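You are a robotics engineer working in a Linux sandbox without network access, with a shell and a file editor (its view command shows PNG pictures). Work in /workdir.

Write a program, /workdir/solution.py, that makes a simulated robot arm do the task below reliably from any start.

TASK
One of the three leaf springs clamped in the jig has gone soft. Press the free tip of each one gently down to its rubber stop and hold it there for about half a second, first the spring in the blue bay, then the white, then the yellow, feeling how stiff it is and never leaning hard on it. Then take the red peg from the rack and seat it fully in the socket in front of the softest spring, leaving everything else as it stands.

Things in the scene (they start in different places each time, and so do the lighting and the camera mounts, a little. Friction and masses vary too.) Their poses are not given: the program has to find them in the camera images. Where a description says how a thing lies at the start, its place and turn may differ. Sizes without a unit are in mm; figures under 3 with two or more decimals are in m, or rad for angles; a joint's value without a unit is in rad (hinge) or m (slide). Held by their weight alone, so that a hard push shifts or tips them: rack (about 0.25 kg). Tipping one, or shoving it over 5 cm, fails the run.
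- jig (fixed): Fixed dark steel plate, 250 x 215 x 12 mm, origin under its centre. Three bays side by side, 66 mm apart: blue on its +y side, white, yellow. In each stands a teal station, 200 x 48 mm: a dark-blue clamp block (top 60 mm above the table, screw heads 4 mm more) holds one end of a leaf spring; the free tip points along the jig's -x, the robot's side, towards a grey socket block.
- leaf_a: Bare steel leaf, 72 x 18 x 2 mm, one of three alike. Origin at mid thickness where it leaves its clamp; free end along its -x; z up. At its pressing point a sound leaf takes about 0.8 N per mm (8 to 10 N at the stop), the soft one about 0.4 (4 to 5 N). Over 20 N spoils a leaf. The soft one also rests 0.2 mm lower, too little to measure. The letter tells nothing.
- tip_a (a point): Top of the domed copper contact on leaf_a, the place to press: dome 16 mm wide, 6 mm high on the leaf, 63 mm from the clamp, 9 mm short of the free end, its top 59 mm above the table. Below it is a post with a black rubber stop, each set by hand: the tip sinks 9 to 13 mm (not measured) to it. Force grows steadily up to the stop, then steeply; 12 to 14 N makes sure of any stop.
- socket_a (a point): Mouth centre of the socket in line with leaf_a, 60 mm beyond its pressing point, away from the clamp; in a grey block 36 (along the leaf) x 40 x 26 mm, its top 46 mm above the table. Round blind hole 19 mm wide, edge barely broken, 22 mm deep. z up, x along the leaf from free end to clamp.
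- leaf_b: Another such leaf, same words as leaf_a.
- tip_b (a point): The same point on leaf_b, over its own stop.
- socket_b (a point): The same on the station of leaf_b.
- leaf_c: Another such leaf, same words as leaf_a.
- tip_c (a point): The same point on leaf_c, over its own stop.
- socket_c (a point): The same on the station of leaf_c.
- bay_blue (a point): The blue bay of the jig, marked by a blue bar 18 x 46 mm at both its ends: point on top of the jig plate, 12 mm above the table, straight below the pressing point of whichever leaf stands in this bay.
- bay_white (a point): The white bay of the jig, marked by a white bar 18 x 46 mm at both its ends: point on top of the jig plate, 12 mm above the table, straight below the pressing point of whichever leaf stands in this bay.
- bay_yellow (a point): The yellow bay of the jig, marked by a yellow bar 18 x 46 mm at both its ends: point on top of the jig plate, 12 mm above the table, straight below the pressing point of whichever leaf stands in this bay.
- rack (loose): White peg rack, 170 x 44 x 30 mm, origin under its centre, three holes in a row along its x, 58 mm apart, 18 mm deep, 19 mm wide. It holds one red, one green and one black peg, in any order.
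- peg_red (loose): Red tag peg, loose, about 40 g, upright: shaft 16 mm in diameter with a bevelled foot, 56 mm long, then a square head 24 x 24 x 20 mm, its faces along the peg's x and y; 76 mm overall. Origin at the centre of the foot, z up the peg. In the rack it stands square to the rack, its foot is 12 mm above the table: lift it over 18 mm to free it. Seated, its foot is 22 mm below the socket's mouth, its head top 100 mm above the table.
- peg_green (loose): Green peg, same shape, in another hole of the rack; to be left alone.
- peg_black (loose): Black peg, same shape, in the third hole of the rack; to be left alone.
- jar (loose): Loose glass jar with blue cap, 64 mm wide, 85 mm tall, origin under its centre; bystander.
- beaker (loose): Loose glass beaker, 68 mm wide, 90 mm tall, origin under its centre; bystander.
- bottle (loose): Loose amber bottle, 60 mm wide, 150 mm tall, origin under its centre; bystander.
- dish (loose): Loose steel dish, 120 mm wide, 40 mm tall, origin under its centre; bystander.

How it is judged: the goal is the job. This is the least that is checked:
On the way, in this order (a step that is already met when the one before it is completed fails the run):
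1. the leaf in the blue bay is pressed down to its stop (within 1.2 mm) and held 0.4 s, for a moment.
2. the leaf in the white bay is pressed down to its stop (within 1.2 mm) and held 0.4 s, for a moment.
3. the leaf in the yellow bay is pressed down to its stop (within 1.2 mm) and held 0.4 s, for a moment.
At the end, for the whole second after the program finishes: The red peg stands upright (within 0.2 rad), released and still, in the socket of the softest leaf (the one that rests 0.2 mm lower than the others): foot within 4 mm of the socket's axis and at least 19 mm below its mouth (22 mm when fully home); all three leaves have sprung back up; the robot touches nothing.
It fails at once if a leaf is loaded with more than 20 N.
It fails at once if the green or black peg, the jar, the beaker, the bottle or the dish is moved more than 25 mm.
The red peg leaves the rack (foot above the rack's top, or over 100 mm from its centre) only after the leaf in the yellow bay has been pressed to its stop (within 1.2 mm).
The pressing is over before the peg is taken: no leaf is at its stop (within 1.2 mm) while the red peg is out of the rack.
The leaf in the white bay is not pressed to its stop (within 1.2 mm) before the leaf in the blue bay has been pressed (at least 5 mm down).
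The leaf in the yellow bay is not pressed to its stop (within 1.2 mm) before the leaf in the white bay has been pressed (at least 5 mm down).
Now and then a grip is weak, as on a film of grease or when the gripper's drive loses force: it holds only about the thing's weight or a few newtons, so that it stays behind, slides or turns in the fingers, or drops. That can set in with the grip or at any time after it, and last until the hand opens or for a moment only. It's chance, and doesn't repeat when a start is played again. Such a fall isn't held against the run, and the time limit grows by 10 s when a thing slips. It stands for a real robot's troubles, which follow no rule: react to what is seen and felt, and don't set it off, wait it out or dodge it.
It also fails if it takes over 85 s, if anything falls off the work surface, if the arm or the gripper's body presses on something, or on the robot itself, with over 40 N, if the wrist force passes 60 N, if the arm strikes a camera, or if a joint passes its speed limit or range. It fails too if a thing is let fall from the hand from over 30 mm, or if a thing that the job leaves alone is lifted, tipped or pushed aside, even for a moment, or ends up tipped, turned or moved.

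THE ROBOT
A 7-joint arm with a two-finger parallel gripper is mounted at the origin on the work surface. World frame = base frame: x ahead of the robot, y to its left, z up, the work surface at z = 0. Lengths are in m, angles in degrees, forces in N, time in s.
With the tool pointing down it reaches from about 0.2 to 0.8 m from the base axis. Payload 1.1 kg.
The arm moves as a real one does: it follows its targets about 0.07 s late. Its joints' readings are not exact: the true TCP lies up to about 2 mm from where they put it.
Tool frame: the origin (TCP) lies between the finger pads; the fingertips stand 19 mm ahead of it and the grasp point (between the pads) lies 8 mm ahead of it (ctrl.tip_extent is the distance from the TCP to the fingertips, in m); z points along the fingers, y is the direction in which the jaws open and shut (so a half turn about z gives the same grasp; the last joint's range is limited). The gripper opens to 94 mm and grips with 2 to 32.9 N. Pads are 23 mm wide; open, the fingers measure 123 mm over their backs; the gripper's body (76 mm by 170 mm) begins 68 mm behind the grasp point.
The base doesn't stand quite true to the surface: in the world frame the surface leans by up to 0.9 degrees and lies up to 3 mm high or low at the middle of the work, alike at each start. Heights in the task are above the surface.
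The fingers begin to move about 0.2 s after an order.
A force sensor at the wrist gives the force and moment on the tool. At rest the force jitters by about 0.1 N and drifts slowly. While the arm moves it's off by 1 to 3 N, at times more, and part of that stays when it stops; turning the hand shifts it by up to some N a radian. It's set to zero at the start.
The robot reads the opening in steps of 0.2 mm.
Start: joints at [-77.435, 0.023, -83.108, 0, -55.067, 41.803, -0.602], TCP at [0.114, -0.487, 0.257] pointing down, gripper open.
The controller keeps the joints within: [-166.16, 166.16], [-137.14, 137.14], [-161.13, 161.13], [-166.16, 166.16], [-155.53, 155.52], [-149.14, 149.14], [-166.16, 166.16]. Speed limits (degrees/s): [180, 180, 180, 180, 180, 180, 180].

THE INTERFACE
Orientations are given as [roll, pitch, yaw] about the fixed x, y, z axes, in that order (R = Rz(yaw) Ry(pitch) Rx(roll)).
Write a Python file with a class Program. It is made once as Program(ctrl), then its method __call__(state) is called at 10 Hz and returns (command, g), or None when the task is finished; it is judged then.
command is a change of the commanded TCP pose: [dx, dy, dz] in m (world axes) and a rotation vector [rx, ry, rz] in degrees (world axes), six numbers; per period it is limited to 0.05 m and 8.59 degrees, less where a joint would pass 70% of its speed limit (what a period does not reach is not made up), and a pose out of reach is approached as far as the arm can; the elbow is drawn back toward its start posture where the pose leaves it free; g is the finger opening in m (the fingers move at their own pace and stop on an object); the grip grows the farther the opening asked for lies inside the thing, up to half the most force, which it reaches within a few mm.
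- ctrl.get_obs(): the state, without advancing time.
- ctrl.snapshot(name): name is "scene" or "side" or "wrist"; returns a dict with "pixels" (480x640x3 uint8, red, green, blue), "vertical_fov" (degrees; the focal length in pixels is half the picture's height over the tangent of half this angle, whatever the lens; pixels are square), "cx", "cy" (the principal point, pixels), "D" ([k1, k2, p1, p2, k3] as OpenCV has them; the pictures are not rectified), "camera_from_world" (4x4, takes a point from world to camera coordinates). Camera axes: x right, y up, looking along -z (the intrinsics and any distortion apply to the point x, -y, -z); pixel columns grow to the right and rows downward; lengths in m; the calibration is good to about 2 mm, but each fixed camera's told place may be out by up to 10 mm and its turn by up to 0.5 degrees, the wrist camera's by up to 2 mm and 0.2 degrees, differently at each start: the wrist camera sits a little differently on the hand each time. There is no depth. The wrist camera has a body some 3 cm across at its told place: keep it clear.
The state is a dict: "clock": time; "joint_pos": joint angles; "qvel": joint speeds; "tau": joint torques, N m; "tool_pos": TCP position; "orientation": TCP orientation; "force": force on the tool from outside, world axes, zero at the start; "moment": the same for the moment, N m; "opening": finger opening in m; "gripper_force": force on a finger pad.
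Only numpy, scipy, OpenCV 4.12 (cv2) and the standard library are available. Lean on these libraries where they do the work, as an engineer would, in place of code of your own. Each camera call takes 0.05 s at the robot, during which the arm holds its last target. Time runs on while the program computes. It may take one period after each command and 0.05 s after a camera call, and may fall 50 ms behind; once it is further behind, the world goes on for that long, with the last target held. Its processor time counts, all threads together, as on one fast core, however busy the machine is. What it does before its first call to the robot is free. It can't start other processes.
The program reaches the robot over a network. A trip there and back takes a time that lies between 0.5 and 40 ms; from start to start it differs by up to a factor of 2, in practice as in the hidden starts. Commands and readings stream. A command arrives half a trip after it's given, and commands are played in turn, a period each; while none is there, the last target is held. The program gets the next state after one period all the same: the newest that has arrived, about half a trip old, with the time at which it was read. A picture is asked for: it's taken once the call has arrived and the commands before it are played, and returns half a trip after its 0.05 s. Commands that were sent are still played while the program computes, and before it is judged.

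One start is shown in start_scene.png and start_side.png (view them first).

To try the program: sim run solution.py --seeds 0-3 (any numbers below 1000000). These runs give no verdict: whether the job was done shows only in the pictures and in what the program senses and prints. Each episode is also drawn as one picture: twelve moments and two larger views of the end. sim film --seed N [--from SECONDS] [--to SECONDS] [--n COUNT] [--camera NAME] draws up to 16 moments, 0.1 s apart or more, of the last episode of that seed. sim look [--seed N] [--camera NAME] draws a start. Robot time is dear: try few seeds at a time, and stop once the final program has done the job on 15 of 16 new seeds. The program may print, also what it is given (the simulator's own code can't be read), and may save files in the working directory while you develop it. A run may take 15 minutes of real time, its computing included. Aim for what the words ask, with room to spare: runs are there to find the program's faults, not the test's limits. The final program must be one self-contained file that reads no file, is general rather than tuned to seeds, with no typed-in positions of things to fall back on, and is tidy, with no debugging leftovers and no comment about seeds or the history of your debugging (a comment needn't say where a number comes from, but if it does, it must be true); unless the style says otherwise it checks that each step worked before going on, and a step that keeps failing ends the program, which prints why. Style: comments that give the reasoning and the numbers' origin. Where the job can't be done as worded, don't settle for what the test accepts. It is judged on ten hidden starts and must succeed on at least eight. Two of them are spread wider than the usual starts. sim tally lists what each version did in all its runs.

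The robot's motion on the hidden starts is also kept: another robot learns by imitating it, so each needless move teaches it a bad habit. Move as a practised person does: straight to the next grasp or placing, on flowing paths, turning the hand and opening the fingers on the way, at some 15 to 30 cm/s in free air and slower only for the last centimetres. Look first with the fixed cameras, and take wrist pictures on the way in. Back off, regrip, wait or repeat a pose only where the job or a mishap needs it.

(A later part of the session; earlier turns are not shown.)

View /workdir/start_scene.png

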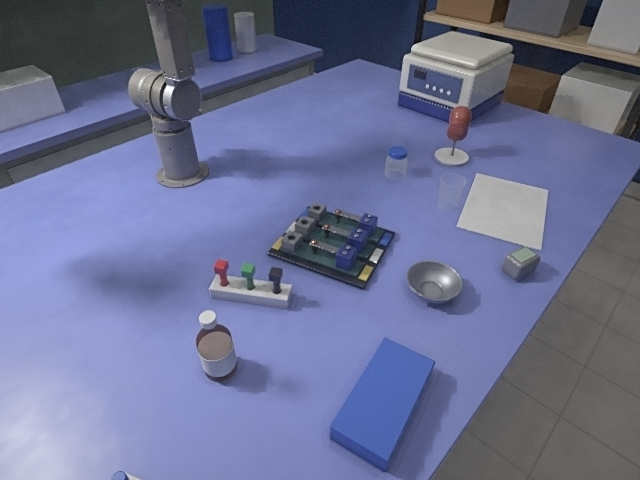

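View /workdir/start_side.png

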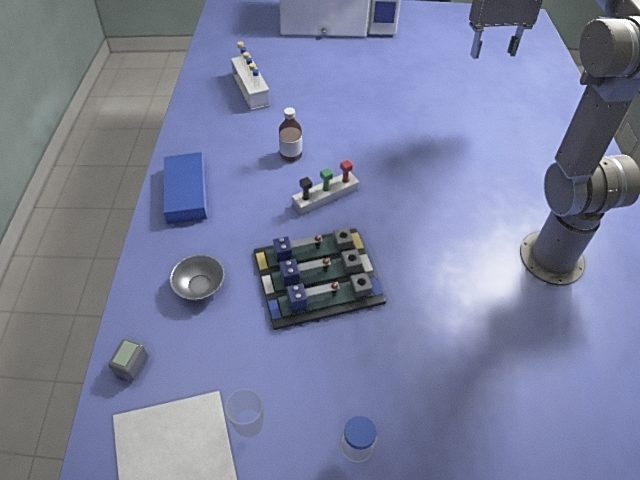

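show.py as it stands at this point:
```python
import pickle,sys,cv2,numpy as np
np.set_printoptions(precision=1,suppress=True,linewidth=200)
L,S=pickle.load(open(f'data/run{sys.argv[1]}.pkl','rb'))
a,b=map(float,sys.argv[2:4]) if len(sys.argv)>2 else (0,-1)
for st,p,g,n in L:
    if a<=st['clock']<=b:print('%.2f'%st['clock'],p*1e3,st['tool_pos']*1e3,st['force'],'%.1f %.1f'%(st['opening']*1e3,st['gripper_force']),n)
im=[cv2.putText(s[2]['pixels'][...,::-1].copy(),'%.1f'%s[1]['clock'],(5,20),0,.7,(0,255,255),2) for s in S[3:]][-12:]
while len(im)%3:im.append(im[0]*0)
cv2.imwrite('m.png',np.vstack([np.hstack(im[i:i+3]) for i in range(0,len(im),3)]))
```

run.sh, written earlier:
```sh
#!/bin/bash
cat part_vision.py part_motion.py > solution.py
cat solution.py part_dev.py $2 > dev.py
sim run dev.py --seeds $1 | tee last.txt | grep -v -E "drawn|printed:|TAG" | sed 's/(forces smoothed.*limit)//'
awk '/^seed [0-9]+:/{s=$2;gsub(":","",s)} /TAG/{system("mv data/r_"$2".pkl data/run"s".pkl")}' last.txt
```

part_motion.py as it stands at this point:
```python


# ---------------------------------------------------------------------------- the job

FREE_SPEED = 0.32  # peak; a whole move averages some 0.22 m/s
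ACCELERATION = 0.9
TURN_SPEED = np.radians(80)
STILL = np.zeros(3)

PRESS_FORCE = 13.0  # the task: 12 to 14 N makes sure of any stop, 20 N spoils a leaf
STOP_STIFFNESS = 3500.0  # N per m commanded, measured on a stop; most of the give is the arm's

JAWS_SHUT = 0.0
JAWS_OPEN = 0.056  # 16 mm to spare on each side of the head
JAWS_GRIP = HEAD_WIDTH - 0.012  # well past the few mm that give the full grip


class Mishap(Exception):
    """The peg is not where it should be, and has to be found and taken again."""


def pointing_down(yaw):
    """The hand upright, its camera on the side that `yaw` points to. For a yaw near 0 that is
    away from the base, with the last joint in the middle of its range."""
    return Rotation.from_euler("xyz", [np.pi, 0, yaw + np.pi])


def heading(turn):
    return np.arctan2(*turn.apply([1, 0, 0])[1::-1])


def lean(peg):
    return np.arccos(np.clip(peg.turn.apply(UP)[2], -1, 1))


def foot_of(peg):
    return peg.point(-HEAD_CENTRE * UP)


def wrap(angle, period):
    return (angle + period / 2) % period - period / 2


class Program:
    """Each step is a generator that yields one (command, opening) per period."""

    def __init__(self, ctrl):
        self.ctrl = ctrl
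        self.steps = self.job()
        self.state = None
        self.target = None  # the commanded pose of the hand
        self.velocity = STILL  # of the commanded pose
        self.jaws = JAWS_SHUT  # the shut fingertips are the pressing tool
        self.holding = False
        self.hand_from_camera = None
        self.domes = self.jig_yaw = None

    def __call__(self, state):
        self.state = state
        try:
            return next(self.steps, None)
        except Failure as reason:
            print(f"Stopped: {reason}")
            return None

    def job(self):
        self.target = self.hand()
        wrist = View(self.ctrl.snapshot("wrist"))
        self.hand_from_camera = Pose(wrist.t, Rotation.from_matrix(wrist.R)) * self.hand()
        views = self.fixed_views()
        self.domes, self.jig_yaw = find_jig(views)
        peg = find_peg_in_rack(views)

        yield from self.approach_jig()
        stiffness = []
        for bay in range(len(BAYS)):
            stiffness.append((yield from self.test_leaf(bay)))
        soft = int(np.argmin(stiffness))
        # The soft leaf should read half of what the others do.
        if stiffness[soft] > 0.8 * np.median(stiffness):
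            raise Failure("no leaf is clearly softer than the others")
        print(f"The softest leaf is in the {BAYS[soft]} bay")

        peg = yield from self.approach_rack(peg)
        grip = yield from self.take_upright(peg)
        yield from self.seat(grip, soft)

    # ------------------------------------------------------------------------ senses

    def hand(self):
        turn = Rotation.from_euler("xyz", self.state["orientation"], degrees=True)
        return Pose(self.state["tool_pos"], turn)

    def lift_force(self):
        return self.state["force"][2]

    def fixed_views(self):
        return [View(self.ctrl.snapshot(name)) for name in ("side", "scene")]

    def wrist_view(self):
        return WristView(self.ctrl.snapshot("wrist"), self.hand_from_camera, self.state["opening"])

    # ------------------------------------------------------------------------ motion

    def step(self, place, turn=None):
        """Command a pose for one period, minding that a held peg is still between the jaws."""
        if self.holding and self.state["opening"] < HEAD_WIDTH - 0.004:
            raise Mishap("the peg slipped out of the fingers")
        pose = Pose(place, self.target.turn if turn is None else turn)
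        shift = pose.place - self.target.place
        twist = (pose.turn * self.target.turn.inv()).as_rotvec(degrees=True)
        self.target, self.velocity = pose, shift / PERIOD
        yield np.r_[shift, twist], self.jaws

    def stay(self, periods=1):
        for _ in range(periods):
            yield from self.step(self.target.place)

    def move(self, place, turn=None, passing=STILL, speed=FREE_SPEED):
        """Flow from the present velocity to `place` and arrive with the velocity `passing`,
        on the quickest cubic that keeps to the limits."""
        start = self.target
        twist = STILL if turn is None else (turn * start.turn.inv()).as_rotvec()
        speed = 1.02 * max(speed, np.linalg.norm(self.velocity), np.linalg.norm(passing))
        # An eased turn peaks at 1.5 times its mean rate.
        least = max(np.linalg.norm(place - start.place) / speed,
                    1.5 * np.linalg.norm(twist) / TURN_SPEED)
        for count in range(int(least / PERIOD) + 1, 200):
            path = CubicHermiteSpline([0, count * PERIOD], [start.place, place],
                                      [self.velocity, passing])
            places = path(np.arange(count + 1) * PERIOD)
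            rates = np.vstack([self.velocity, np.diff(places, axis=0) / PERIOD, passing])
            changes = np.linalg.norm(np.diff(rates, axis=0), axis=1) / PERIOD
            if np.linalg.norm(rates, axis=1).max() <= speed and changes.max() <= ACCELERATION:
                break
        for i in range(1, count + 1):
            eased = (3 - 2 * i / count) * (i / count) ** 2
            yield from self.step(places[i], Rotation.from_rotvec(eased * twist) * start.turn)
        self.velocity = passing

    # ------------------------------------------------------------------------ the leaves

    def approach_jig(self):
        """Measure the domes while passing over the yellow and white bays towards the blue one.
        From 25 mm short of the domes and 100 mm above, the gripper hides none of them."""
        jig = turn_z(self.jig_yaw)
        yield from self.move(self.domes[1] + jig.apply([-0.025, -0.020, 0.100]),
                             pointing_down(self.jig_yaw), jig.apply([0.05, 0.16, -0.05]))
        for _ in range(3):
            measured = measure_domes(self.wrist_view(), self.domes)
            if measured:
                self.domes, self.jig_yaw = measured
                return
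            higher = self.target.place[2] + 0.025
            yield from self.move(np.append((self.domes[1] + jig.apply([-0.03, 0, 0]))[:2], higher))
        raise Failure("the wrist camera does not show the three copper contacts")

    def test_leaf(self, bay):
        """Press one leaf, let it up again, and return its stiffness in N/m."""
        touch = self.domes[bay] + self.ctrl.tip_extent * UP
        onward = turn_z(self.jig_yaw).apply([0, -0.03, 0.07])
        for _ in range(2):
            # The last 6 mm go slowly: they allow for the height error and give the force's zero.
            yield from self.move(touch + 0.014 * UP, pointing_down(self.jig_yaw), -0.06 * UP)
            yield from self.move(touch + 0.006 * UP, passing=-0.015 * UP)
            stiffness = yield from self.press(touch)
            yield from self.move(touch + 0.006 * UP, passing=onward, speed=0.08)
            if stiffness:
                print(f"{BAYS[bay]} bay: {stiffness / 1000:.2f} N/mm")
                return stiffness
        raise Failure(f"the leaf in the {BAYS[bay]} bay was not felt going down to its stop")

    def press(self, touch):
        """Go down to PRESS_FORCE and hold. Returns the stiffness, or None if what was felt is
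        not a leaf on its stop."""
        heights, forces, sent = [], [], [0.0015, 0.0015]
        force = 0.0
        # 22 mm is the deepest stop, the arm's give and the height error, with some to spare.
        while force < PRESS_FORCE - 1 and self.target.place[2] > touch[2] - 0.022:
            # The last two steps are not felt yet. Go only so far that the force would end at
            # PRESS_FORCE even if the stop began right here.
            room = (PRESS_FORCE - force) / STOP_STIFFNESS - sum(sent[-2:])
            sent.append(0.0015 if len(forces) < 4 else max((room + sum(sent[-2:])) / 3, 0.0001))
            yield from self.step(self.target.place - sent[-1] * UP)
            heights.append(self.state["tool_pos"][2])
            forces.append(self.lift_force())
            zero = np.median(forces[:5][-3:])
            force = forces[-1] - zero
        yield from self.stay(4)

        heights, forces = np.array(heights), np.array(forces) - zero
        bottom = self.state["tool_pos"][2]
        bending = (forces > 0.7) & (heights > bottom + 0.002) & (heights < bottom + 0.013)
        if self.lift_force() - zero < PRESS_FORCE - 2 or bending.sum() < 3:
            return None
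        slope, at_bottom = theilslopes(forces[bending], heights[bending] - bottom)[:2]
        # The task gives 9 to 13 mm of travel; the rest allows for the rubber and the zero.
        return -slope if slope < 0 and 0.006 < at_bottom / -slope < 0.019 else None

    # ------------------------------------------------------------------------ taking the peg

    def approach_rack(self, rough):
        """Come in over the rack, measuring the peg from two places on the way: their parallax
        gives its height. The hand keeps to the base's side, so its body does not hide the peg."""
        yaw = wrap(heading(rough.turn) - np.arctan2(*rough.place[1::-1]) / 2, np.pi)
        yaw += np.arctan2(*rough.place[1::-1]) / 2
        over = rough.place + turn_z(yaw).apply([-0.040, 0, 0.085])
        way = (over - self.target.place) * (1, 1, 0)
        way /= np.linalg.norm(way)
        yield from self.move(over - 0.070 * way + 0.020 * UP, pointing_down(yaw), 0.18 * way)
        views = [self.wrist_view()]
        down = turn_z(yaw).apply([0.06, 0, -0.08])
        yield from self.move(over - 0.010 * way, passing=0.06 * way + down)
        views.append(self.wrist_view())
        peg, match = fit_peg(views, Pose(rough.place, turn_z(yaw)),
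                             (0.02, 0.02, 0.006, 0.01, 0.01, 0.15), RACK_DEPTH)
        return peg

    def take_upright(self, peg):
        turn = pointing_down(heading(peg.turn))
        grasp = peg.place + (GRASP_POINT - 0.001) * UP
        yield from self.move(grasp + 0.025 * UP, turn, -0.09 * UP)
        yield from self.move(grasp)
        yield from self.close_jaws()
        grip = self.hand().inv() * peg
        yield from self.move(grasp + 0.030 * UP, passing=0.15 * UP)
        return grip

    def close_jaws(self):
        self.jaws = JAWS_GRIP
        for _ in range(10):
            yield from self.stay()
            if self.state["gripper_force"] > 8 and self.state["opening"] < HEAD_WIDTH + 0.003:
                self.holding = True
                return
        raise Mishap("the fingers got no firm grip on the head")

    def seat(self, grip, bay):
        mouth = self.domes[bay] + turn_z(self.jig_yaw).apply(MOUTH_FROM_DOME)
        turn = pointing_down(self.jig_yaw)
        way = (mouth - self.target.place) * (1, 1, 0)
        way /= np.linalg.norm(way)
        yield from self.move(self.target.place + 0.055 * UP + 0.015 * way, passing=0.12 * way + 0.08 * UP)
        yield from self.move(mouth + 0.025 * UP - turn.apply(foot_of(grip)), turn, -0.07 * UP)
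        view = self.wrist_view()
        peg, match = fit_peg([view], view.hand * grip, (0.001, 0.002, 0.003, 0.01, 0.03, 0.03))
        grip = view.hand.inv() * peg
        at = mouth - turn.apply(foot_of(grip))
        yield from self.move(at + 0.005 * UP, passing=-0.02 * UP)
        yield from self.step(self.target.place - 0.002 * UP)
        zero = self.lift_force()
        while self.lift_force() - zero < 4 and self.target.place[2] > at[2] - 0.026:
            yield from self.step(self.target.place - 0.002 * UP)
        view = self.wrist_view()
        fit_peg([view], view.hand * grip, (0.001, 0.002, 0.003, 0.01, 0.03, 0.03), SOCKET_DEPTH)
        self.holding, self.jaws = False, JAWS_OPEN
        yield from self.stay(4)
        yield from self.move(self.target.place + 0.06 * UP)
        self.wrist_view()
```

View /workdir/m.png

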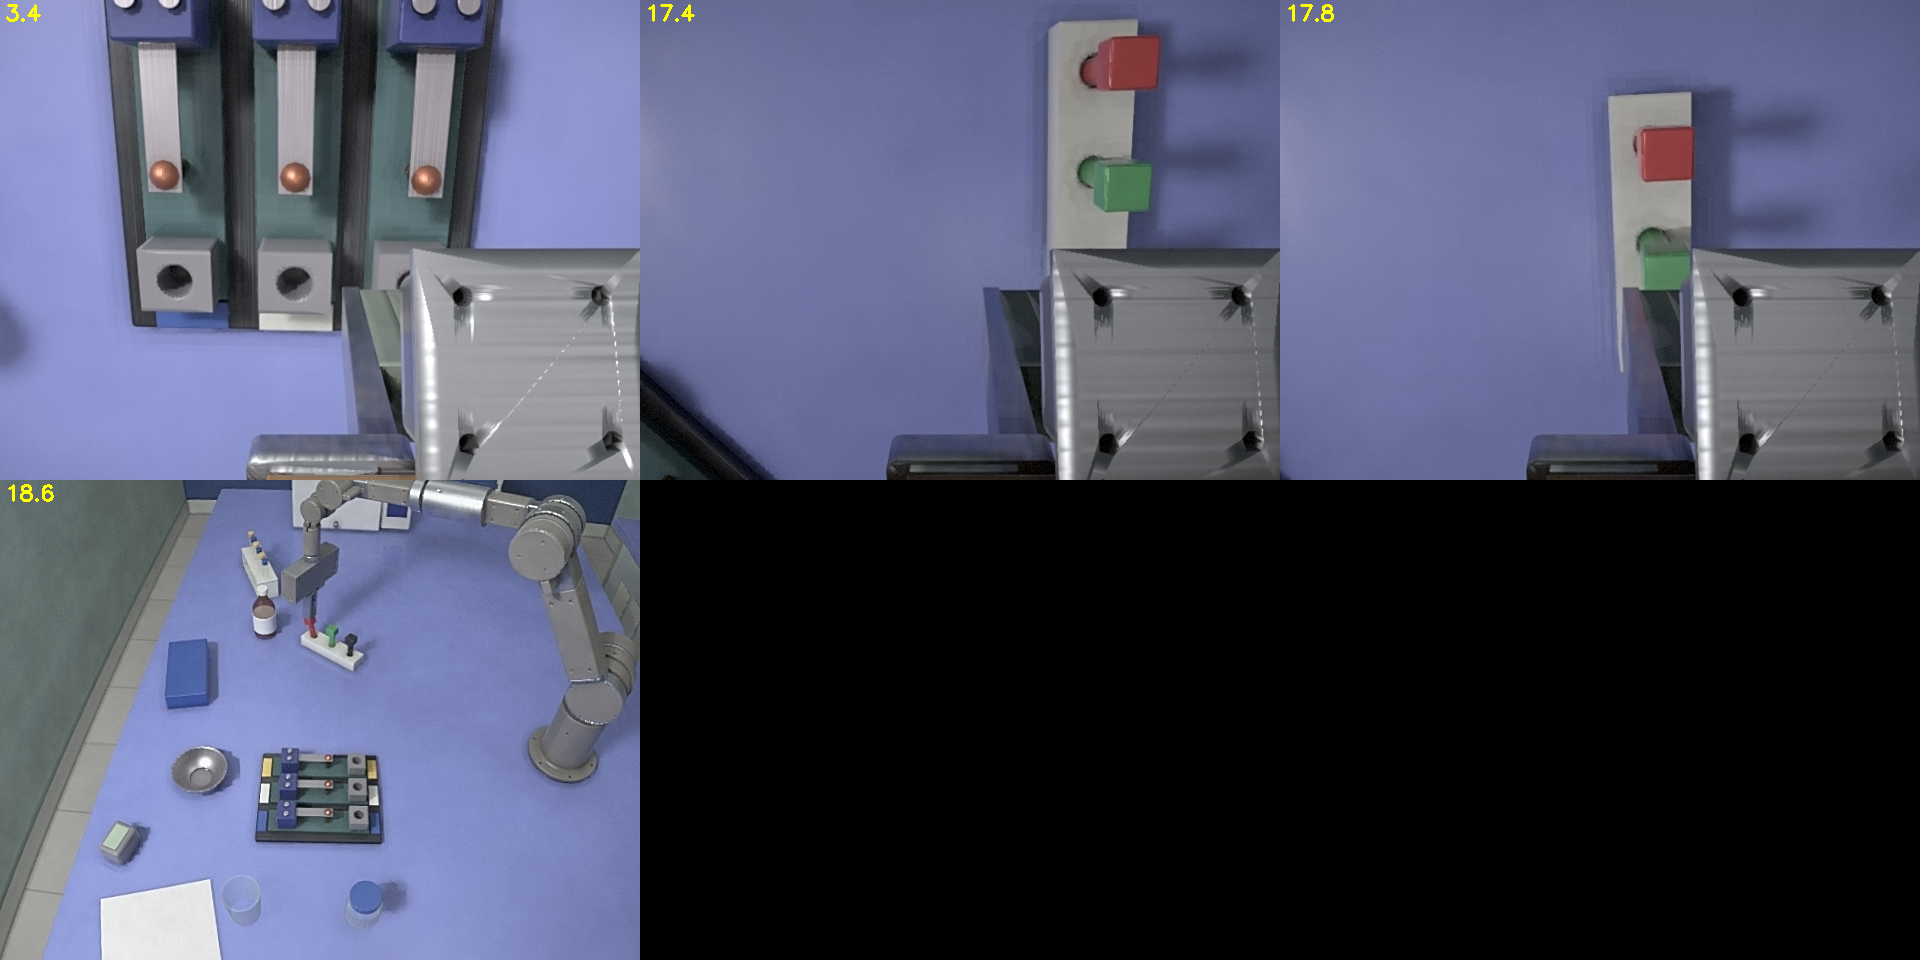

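```bash
cd /workdir; python3 - <<'E'
s=open('part_motion.py').read()
def rep(a,b):
    global s
    assert a in s,a
    s=s.replace(a,b)
rep("STOP_STIFFNESS = 3500.0  # N per m commanded, measured on a stop; most of the give is the arm's","STOP_STIFFNESS = 2500.0  # N per m commanded: rubber and arm together measure about 2000")
rep('''        for i in range(1, count + 1):
            eased''','''        before = self.lift_force()
        for i in range(1, count + 1):
            if self.lift_force() - before > 8:  # motion alone causes up to some 4 N
                raise Mishap("the hand came down on something")
            eased''')
rep('''    # ------------------------------------------------------------------------ the leaves
''','''    def creep(self, over, drop):
        """Sink by `drop` while steering the measured TCP to above `over`. Joint friction leaves
        the arm up to 2 mm beside its target; the gain suits a delay of two periods."""
        miss = (over - self.state["tool_pos"]) * (1, 1, 0)
        yield from self.step(self.target.place + 0.35 * miss - drop * UP)

    # ------------------------------------------------------------------------ the leaves
''')
rep("        onward = turn_z(self.jig_yaw).apply([0, -0.03, 0.07])\n","")
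rep("touch + 0.006 * UP, passing=onward, speed=0.08","touch + 0.004 * UP, passing=0.08 * UP, speed=0.08")
a=s.index("        heights, forces, sent =");b=s.index("        heights, forces = np.array")
s=s[:a]+'''        heights, forces, force = [], [], 0.0
        # 22 mm is the deepest stop, the arm's give and the height error, with some to spare.
        while force < PRESS_FORCE - 1.3 and self.target.place[2] > touch[2] - 0.022:
            # Up to two steps are not felt yet, so each takes only 0.4 of the way that would be
            # left if the stop began here. The last ones add the missing 1.3 N.
            drop = np.clip(0.4 * (PRESS_FORCE - force) / STOP_STIFFNESS, 0.0005, 0.0014)
            if force < 1 and len(forces) > 1:
                yield from self.creep(touch, drop)
            else:
                yield from self.step(self.target.place - drop * UP)
            heights.append(self.state["tool_pos"][2])
            forces.append(self.lift_force())
            zero = np.median(forces[:5][-3:])
            force = forces[-1] - zero
        yield from self.stay(3)  # with the arm's lag, half a second at full force

'''+s[b:]
rep("        yield from self.move(over - 0.070","        self.jaws = JAWS_OPEN\n        yield from self.move(over - 0.070")
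rep('''        yield from self.step(self.target.place - 0.002 * UP)
        zero''','''        for _ in range(12):
            if np.linalg.norm((at - self.state["tool_pos"])[:2]) < 0.0006:
                break
            yield from self.creep(at, 0.0003)
        zero''')
rep("            yield from self.step(self.target.place - 0.002 * UP)","            yield from self.creep(at, 0.002)")
rep("        grip = view.hand.inv() * peg\n","        grip = view.hand.inv() * peg\n        print('dome',[(view.on_level(np.array([q]),d[2]-.005)-d)*1e3 for d in self.domes for q in [dome_pixel(view,d,.01)] if q],'grip',grip.place*1e3,foot_of(grip)*1e3)\n")
open('part_motion.py','w').write(s)
E
./run.sh 3; python3 show.py 3 14.5 40
```

View /workdir/m.png

```text
seed 3: ran (23.32 s, 0.09 s of it while the program computed)
  peaks : {'wrist_N': 16.45, 'joint_speed': 0.26}
    blue bay: 0.76 N/mm
    white bay: 0.39 N/mm
    yellow bay: 0.74 N/mm
    The softest leaf is in the white bay
      fit [ 594.  -333.3   79.1] d [-4.   5.3  1.1] [ 0.5 -0.   3. ] match 0.80 cpu 0.031
      fit [474.4 141.6 148. ] d [-0.1 -0.5 -0.3] [-0.   0.4  0. ] match 1.00 cpu 0.012
    dome [array([[ 0.1,  0.1, -5. ]]), array([[-0.,  0., -5.]]), array([[ 0.,  0., -5.]])] grip [ 1.  -0.9  9.1] [ 1.7 -0.5 75.1]
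      fit [473.9 145.8  89.2] d [ 0.3  0.9 -0.3] [ 0.1 -1.6  0. ] match 0.90 cpu 0.016
1 run
14.51 [ 557.8 -267.5  179.6] [ 555.9 -230.8  186.8] [-0.9  0.7 -0.4] 56.0 0.0 approach_rack/move
14.66 [ 558.3 -290.2  171.7] [ 557.2 -252.4  185.6] [-0.6  0.3 -0.5] 56.0 0.0 approach_rack/move
14.76 [ 561.3 -306.   163. ] [ 558.7 -273.6  180.6] [-0.1  1.9  0.4] 56.0 0.0 approach_rack/move
14.86 [ 569.4 -315.7  152.1] [ 559.5 -294.8  171.4] [-1.3 -1.8  0. ] 56.0 0.0 take_upright/move
15.02 [ 580.3 -324.5  137.6] [ 563.4 -309.4  160.6] [-1.8 -0.5 -0.3] 56.0 0.0 take_upright/move
15.12 [ 589.8 -330.9  122.8] [ 573.7 -318.5  150.7] [0.9 0.2 1.2] 56.0 0.0 take_upright/move
15.22 [ 594.  -333.3  111.1] [ 584.  -326.5  135.1] [-1.2 -0.2  0. ] 56.0 0.0 take_upright/move
15.32 [ 594.  -333.3  100.7] [ 590.9 -331.2  119.6] [-0.9 -0.2 -0.8] 56.0 0.0 take_upright/move
15.42 [ 594.  -333.3   90.6] [ 594.2 -333.1  108.9] [ 0.1  0.6 -1.3] 56.0 0.0 take_upright/move
15.52 [ 594.  -333.3   86.1] [ 597.3 -334.8  102.8] [ 0.9 -0.2 -0.1] 56.0 0.0 take_upright/move
15.62 [ 594.  -333.3   86.1] [ 596.1 -334.2   93.6] [ 0.4  0.7 -0.5] 56.0 0.0 take_upright/close_jaws/stay
15.72 [ 594.  -333.3   86.1] [ 594.8 -333.4   88.4] [ 0.5 -0.2 -0.9] 56.0 0.0 take_upright/close_jaws/stay
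15.82 [ 594.  -333.3   86.1] [ 594.8 -333.4   88. ] [ 0.2 -0.2 -0.4] 56.0 0.0 take_upright/close_jaws/stay
15.92 [ 594.  -333.3   86.1] [ 594.9 -333.5   88. ] [ 0.3 -0.3 -0.3] 43.4 0.0 take_upright/close_jaws/stay
16.02 [ 594.  -333.3   86.1] [ 595.  -333.5   88. ] [ 0.2 -0.6 -0.2] 24.0 1.4 take_upright/close_jaws/stay
16.12 [ 594.  -333.3   90.6] [ 595.  -333.5   88. ] [ 0.1 -0.2  0.1] 24.0 16.4 take_upright/move
16.22 [ 594.  -333.3  101.7] [ 594.9 -333.7   88. ] [ 0.5 -0.2  0.2] 24.0 16.4 take_upright/move
16.32 [ 594.  -333.3  116.1] [ 593.  -332.9   88.1] [ 0.8 -1.4 -1.8] 24.0 16.4 take_upright/move
16.42 [ 593.7 -332.2  135.3] [ 590.4 -331.4   96.8] [-2.6 -0.8 -1.2] 24.0 16.4 seat/move
16.52 [ 592.6 -327.7  156.7] [ 591.6 -332.2  116.8] [-1.2 -0.9 -1.4] 24.0 16.4 seat/move
16.62 [ 590.3 -318.8  171.1] [ 592.  -332.4  141.1] [-0.3  0.4  0.3] 24.0 16.4 seat/move
16.72 [ 586.8 -305.2  178.6] [ 589.9 -330.3  163.3] [ 0.3 -2.1  1. ] 24.0 16.4 seat/move
16.82 [ 582.5 -287.9  184.8] [ 588.9 -321.1  179.5] [ 0.5 -0.9 -0.4] 24.0 16.4 seat/move
16.92 [ 577.3 -267.5  190. ] [ 585.7 -305.   187.8] [-0.5  1.6 -0.4] 24.0 16.4 seat/move
17.02 [ 571.5 -244.2  194.2] [ 580.9 -286.1  193. ] [ 0.4 -0.3 -0.3] 24.0 16.4 seat/move
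17.12 [ 565.1 -218.7  197.3] [ 575.7 -264.6  197.8] [ 0.4  0.2 -0.4] 24.0 16.4 seat/move
17.22 [ 558.2 -191.2  199.5] [ 569.8 -240.5  201.7] [ 0.6 -0.5 -0.2] 24.0 16.4 seat/move
17.32 [ 550.9 -162.3  200.7] [ 563.4 -214.2  204.7] [-0.1 -1.8 -2.3] 24.0 16.4 seat/move
17.42 [ 543.4 -132.5  201.1] [ 556.6 -186.2  206.6] [-0.4 -1.9 -1.7] 24.0 16.4 seat/move
17.52 [ 535.8 -102.   200.7] [ 549.5 -156.9  207.6] [-0.6  0.7 -2.4] 24.0 16.4 seat/move
17.62 [528.2 -71.5 199.5] [ 542.2 -126.7  207.7] [-0.7  1.  -0.1] 24.0 16.4 seat/move
17.72 [520.6 -41.3 197.6] [534.8 -96.1 207. ] [2.  0.  1.2] 24.0 16.4 seat/move
17.82 [513.2 -11.8 194.9] [527.4 -65.5 205.5] [-0.3  1.  -0.6] 24.0 16.4 seat/move
17.92 [506.1  16.4 191.6] [520.2 -35.4 203.3] [-0.7  0.4 -1.3] 24.0 16.4 seat/move
18.02 [499.5  43.  187.7] [513.1  -6.2 200.5] [-0.3 -1.7  0.1] 24.0 16.4 seat/move
18.12 [493.4  67.4 183.3] [506.4  21.7 196.9] [-0.8 -0.5 -0.8] 24.0 16.4 seat/move
18.22 [487.9  89.3 178.3] [500.2  47.8 192.8] [ 1.1 -1.1 -0. ] 24.0 16.4 seat/move
18.32 [483.1 108.2 172.9] [494.3  71.6 188.1] [0.9 1.4 1.3] 24.0 16.4 seat/move
18.42 [479.3 123.7 167. ] [488.4  92.6 182.8] [-1.8  0.6 -0.5] 24.0 16.4 seat/move
18.52 [476.4 135.3 160.8] [482.8 110.3 177.6] [ 1.2 -0.6  0.4] 24.0 16.4 seat/move
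18.62 [474.5 142.6 154.2] [479.8 124.9 173.2] [ 0.6  0.5 -1. ] 24.0 16.4 seat/move
18.72 [473.9 145.1 147.4] [477.7 136.2 166.6] [-0.7  0.3 -1.3] 24.0 16.4 seat/move
18.82 [474.2 145.4 136.2] [475.4 142.6 157.1] [-0.5  0.1 -0.9] 24.0 16.4 seat/move
18.97 [474.4 145.7 127.6] [474.6 144.8 145.8] [-0.3  0.5  0.5] 24.0 16.4 seat/move
19.07 [474.3 146.  127.3] [474.7 144.9 135. ] [ 0.4 -0.5 -0.6] 24.0 16.4 seat/creep
19.17 [474.7 146.3 127. ] [473.4 144.7 127.2] [-0.3 -0.5 -1.9] 24.0 16.4 seat/creep
19.27 [475.  146.5 126.7] [473.7 145.1 126.9] [-0.7 -0.4 -0.5] 24.0 16.4 seat/creep
19.37 [475.1 146.6 124.7] [474.  145.5 126.9] [-0.6 -0.4 -0.5] 24.0 16.4 seat/creep
19.47 [475.1 146.5 122.7] [474.5 145.8 126.4] [-0.4 -0.3 -0.7] 24.0 16.4 seat/creep
19.57 [474.7 146.4 120.7] [475.5 146.1 125.2] [-0.2 -0.1 -0.6] 24.0 16.4 seat/creep
19.67 [474.1 146.2 118.7] [476.2 146.3 123.9] [-0.1 -0.1 -0.4] 24.0 16.4 seat/creep
19.77 [473.8 146.1 116.7] [475.2 146.  121.5] [ 0.1 -0.7 -0.2] 24.0 16.4 seat/creep
19.87 [473.9 146.  114.7] [474.3 145.8 119.2] [-0.   0.1 -0.6] 24.0 16.4 seat/creep
19.97 [474.  146.  112.7] [474.1 145.7 117.1] [-0.8  0.2 -0.1] 24.0 16.4 seat/creep
20.07 [474.1 146.  110.7] [474.  145.7 114.8] [-0.3  0.2 -1. ] 24.0 16.4 seat/creep
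20.17 [474.3 146.  108.7] [474.1 145.7 112.7] [-0.5 -0.3 -1.2] 24.0 16.4 seat/creep
20.27 [474.3 146.  106.7] [474.2 145.7 110.7] [-0.5 -0.5 -0.8] 24.0 16.4 seat/creep
20.37 [474.4 146.  104.7] [474.3 145.7 108.7] [-1.   0.1 -0.9] 24.0 16.4 seat/creep
20.47 [474.4 146.  102.7] [474.4 145.8 106.7] [-0.5 -0.3 -0.9] 24.0 16.4 seat/creep
20.57 [474.4 145.9 100.7] [474.4 145.8 104.8] [ 0.1 -0.2 -0.8] 24.0 16.4 seat/creep
20.67 [474.4 145.9  98.7] [474.4 145.8 102.8] [-0.5 -0.5 -0.8] 24.0 16.4 seat/creep
20.77 [474.5 145.9  96.7] [474.4 145.8 100.8] [-1.1 -0.5 -1.1] 24.0 16.4 seat/creep
20.87 [474.5 145.8  94.7] [474.4 145.8  98.8] [-0.2 -0.1  1. ] 24.0 16.4 seat/creep
20.97 [474.5 145.8  94.7] [474.6 145.8  98.7] [-2.8 -1.  10.8] 24.0 16.4 seat/stay
21.12 [474.5 145.8  94.7] [474.8 145.9  98.7] [-4.1 -1.2 15.5] 24.0 16.4 seat/stay
21.22 [474.5 145.8  94.7] [474.9 145.9  98.7] [-4.  -1.1 15.5] 24.0 16.4 seat/stay
21.32 [474.5 145.8  94.7] [475.2 146.   96.4] [-0.2  0.2 -0.5] 36.6 0.0 seat/stay
21.42 [474.5 145.8 101. ] [474.4 145.8  95.2] [-0.1 -0.3 -0.3] 52.5 0.0 seat/move
21.52 [474.5 145.8 115.8] [474.2 145.7  95.2] [ 0.6  0.2 -0.3] 55.6 0.0 seat/move
21.62 [474.5 145.8 133.6] [470.5 144.6  98.4] [-1.  -0.5 -2. ] 56.0 0.0 seat/move
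21.72 [474.5 145.8 148.5] [471.2 144.8 115.8] [-0.1 -0.3  1.5] 56.0 0.0 seat/move
21.82 [474.5 145.8 154.7] [474.1 145.7 137.4] [ 0.2 -0.9  0.8] 56.0 0.0 seat/move
21.92 [474.5 145.8 154.7] [475.6 146.1 152.2] [-0.5  0.6  0.4] 56.0 0.0
```

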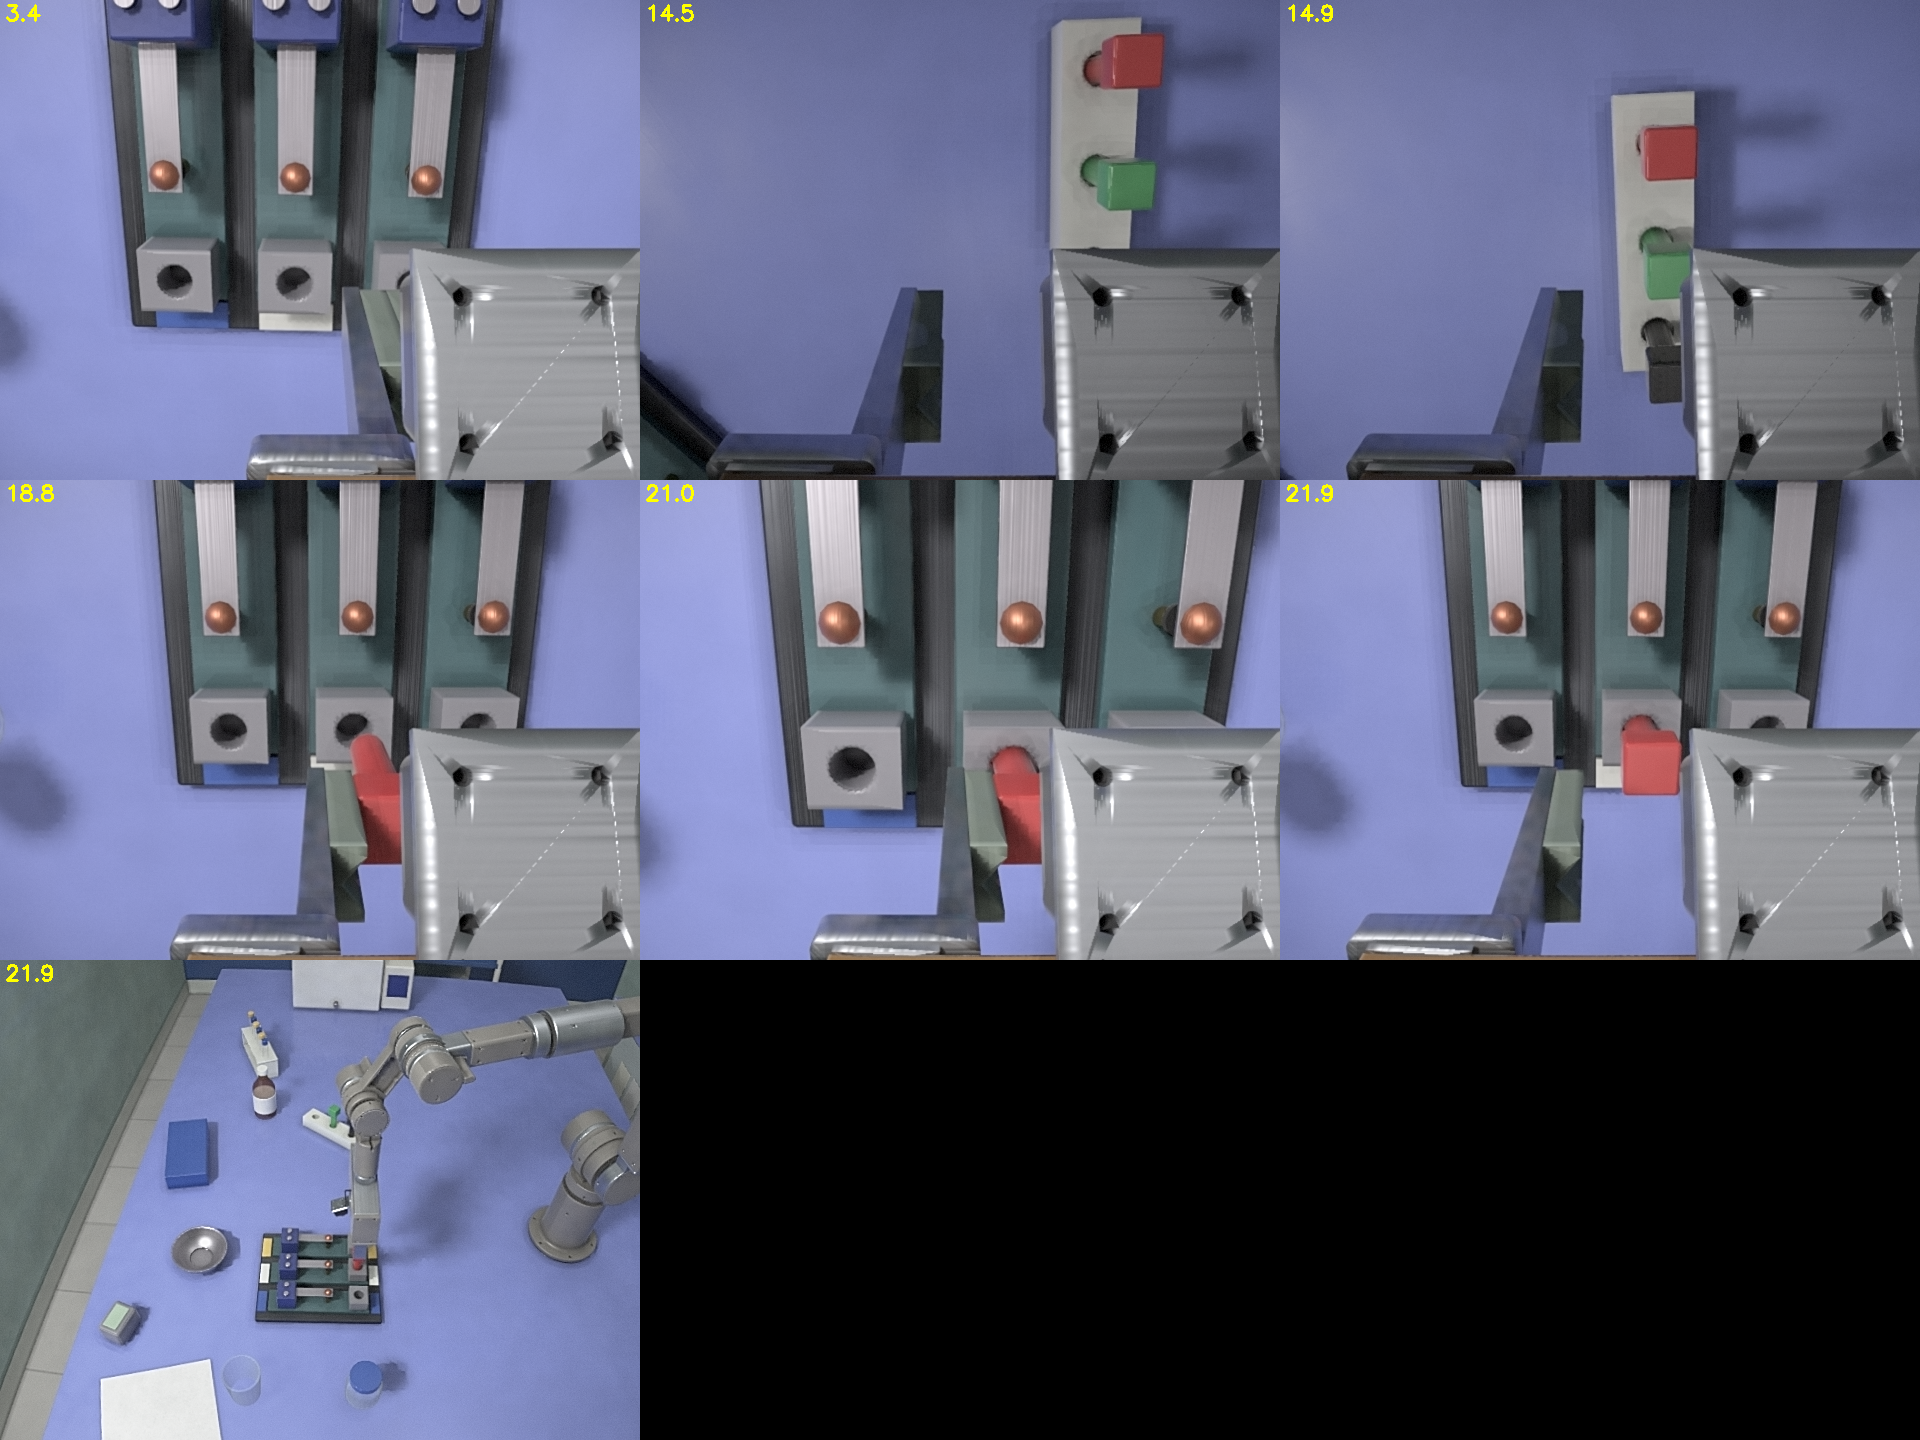

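```bash
cd /workdir; python3 - <<'E'
s=open('part_motion.py').read()
def rep(a,b):
    global s
    assert a in s,a
    s=s.replace(a,b)
rep("        yield from self.move(grasp + 0.030 * UP, passing=0.15 * UP)\n","""        above = self.state["tool_pos"]
        for rise in (0.001, 0.002, 0.003, 0.004, 0.005, 0.007, 0.009):
            yield from self.creep(above, -rise)
""")
rep("self.creep(at, 0.002)","self.creep(at, np.clip(0.3 * (self.state['tool_pos'][2] - at[2] + 0.020), 0.0008, 0.003))")
rep("at[2] - 0.026","at[2] - 0.029")
rep("zero < 4","zero < 3")
open('part_motion.py','w').write(s)
E
./run.sh 4-11
```

```text
seed 4: ran (22.24 s, 0.1 s of it while the program computed)
  peaks : {'wrist_N': 15.46, 'joint_speed': 0.45}
    blue bay: 0.77 N/mm
    white bay: 0.83 N/mm
    yellow bay: 0.47 N/mm
    The softest leaf is in the yellow bay
      fit [ 567.2 -273.2   76.2] d [ 7.2 -6.6 -1.8] [ 0.3  0.1 -1.4] match 0.68 cpu 0.031
      fit [462.1  28.8 147.3] d [ 0.1 -1.4 -0.8] [-0.1 -0.4 -0. ] match 1.00 cpu 0.011
    dome [array([[-0.1, -0.1, -5. ]]), array([[-0.1, -0.1, -5. ]]), array([[-0.1, -0.2, -5. ]])] grip [ 0.5 -0.5  9.5] [ 0.3 -0.2 75.5]
      fit [459.8  32.4  85.9] d [ 0.3  0.6 -0.3] [ 0.  -1.6  0. ] match 1.00 cpu 0.016
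seed 5: ran (23.68 s, 0.1 s of it while the program computed)
  peaks : {'wrist_N': 22.3, 'joint_speed': 0.26}
    blue bay: 0.27 N/mm
    white bay: 0.83 N/mm
    yellow bay: 0.80 N/mm
    The softest leaf is in the blue bay
      fit [ 518.7 -292.9   75.4] d [ 6.4 -3.6 -2.6] [0.2 0.1 0.5] match 0.64 cpu 0.032
      fit [533.9 239.3 144.8] d [ 0.  -0.7  0.1] [-0.  -0.5  0. ] match 1.00 cpu 0.012
    dome [array([[-0.3,  0.3, -5. ]]), array([[-0.2,  0.2, -5. ]])] grip [ 0.8 -0.1  8.5] [ 0.6  0.2 74.5]
      fit [537.8 243.5 108.2] d [ 0.3  1.6 -1.2] [ 0.1 -8.5  0.1] match 0.84 cpu 0.015
seed 6: ran (21.85 s, 0.11 s of it while the program computed)
  peaks : {'wrist_N': 15.13, 'joint_speed': 0.27}
    blue bay: 0.79 N/mm
    white bay: 0.80 N/mm
    yellow bay: 0.38 N/mm
    The softest leaf is in the yellow bay
      fit [ 415.4 -141.3   63.7] d [ -0.   -5.4 -14.3] [ 0.1 -0.4 -2.4] match 0.83 cpu 0.024
      fit [473.1  76.3 149.7] d [-0.2  0.5  0.7] [0.1 1.  0.1] match 1.00 cpu 0.016
    dome [array([[-0. , -0.1, -5. ]]), array([[-0. , -0.2, -5. ]]), array([[-0.1, -0.1, -5. ]])] grip [0.2 1.2 7.2] [ 1.1  1.5 73.2]
      fit [476.7  79.9  96.3] d [ 0.5  2.  -2.7] [ 0.1 -7.1  0.1] match 1.00 cpu 0.016
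seed 7: ran (22.53 s, 0.1 s of it while the program computed)
  peaks : {'wrist_N': 14.98, 'joint_speed': 0.33}
    blue bay: 0.87 N/mm
    white bay: 0.34 N/mm
    yellow bay: 0.81 N/mm
    The softest leaf is in the white bay
      fit [ 592.1 -239.1   78.7] d [ 1.8 -1.5  0.7] [-0.1 -0.2 -1.6] match 0.69 cpu 0.028
      fit [517.8  62.4 149.2] d [-0.1 -0.5 -0.4] [-0.   0.4  0. ] match 1.00 cpu 0.011
    dome [array([[ 0.2,  0.1, -5. ]]), array([[ 0.1,  0. , -5. ]]), array([[ 0.1,  0. , -5. ]])] grip [0.9 0.1 9. ] [ 1.4  0.  75. ]
      fit [518.3  64.9  88.3] d [ 0.5  0.7 -1.3] [ 0.  -1.1 -0. ] match 0.86 cpu 0.017
seed 8: ran (21.63 s, 0.09 s of it while the program computed)
  peaks : {'wrist_N': 19.73, 'joint_speed': 0.26}
    blue bay: 0.79 N/mm
    white bay: 0.72 N/mm
    yellow bay: 0.40 N/mm
    The softest leaf is in the yellow bay
      fit [ 367.8 -276.1   72.6] d [-5.2  8.7 -5.4] [-0.   0.1 -0.2] match 0.55 cpu 0.032
      fit [441.1  45.8 148.4] d [-0.1 -0.4  0. ] [-0.  -0.5  0. ] match 0.88 cpu 0.015
    dome [array([[ 0.1, -0.6, -5. ]]), array([[ 0.1, -0.6, -5. ]]), array([[ 0.1, -0.5, -5. ]])] grip [ 0.1 -0.5  7.5] [-0.1 -0.7 73.5]
      fit [440.6  48.9  95.7] d [ 0.6  1.4 -7. ] [ 0.1 -4.6  0.1] match 0.75 cpu 0.016
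seed 9: ran (21.97 s, 0.11 s of it while the program computed)
  peaks : {'wrist_N': 14.46, 'joint_speed': 0.24}
    blue bay: 0.74 N/mm
    white bay: 0.40 N/mm
    yellow bay: 0.80 N/mm
    The softest leaf is in the white bay
      fit [ 509.5 -222.7   80.4] d [ 13.  -12.9   2.4] [ 0.8  0.2 -4. ] match 0.85 cpu 0.037
      fit [500.1  52.3 151.8] d [ 0.1 -1.  -0.8] [-0.1 -0.1 -0. ] match 1.00 cpu 0.012
    dome [array([[-0.1,  0.2, -5. ]]), array([[ 0. ,  0.4, -5. ]])] grip [ 0.6 -0.8  9.2] [ 1.   0.1 75.2]
      fit [497.9  60.7 108.1] d [ 0.3  2.7 -1.8] [ 0.1 -8.6  0.1] match 0.71 cpu 0.018
seed 10: ran (22.38 s, 0.09 s of it while the program computed)
  peaks : {'wrist_N': 15.59, 'joint_speed': 0.45}
    blue bay: 0.80 N/mm
    white bay: 0.80 N/mm
    yellow bay: 0.44 N/mm
    The softest leaf is in the yellow bay
      fit [ 403.6 -182.6   59.2] d [ -4.7 -18.1 -18.8] [ 0.3  0.1 -1.4] match 0.71 cpu 0.026
      fit [457.6  63.3 147.9] d [-0.1  1.1 -0.2] [0.1 0.2 0. ] match 0.92 cpu 0.016
    dome [array([[ 0. , -0.1, -5. ]]), array([[ 0. , -0.1, -5. ]]), array([[ 0.1, -0.2, -5. ]])] grip [0.1 0.9 7.6] [ 0.7  1.2 73.6]
      fit [461.2  66.7  89.4] d [ 0.6  1.7 -4.4] [ 0.1 -5.7  0.1] match 1.00 cpu 0.016
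seed 11: ran (25.79 s, 0.1 s of it while the program computed)
  peaks : {'wrist_N': 14.77, 'joint_speed': 0.32}
    blue bay: 0.45 N/mm
    white bay: 0.83 N/mm
    yellow bay: 0.82 N/mm
    The softest leaf is in the blue bay
      fit [ 438.6 -306.7   74.4] d [-5.8  2.5 -3.6] [-0.1  0.1 -0.5] match 0.66 cpu 0.028
      fit [443.3 259.5 143.8] d [-0.3  2.2  0.4] [0.1 0.8 0. ] match 0.94 cpu 0.011
    dome [array([[ 0.6,  1. , -5. ]]), array([[ 0.4,  1.1, -5. ]])] grip [1.4 2.1 8.2] [ 2.6  2.2 74.2]
      fit [445.5 258.5  87. ] d [ 0.1  0.6 -0.1] [ 0.  -0.1  0. ] match 1.00 cpu 0.012
8 run
```

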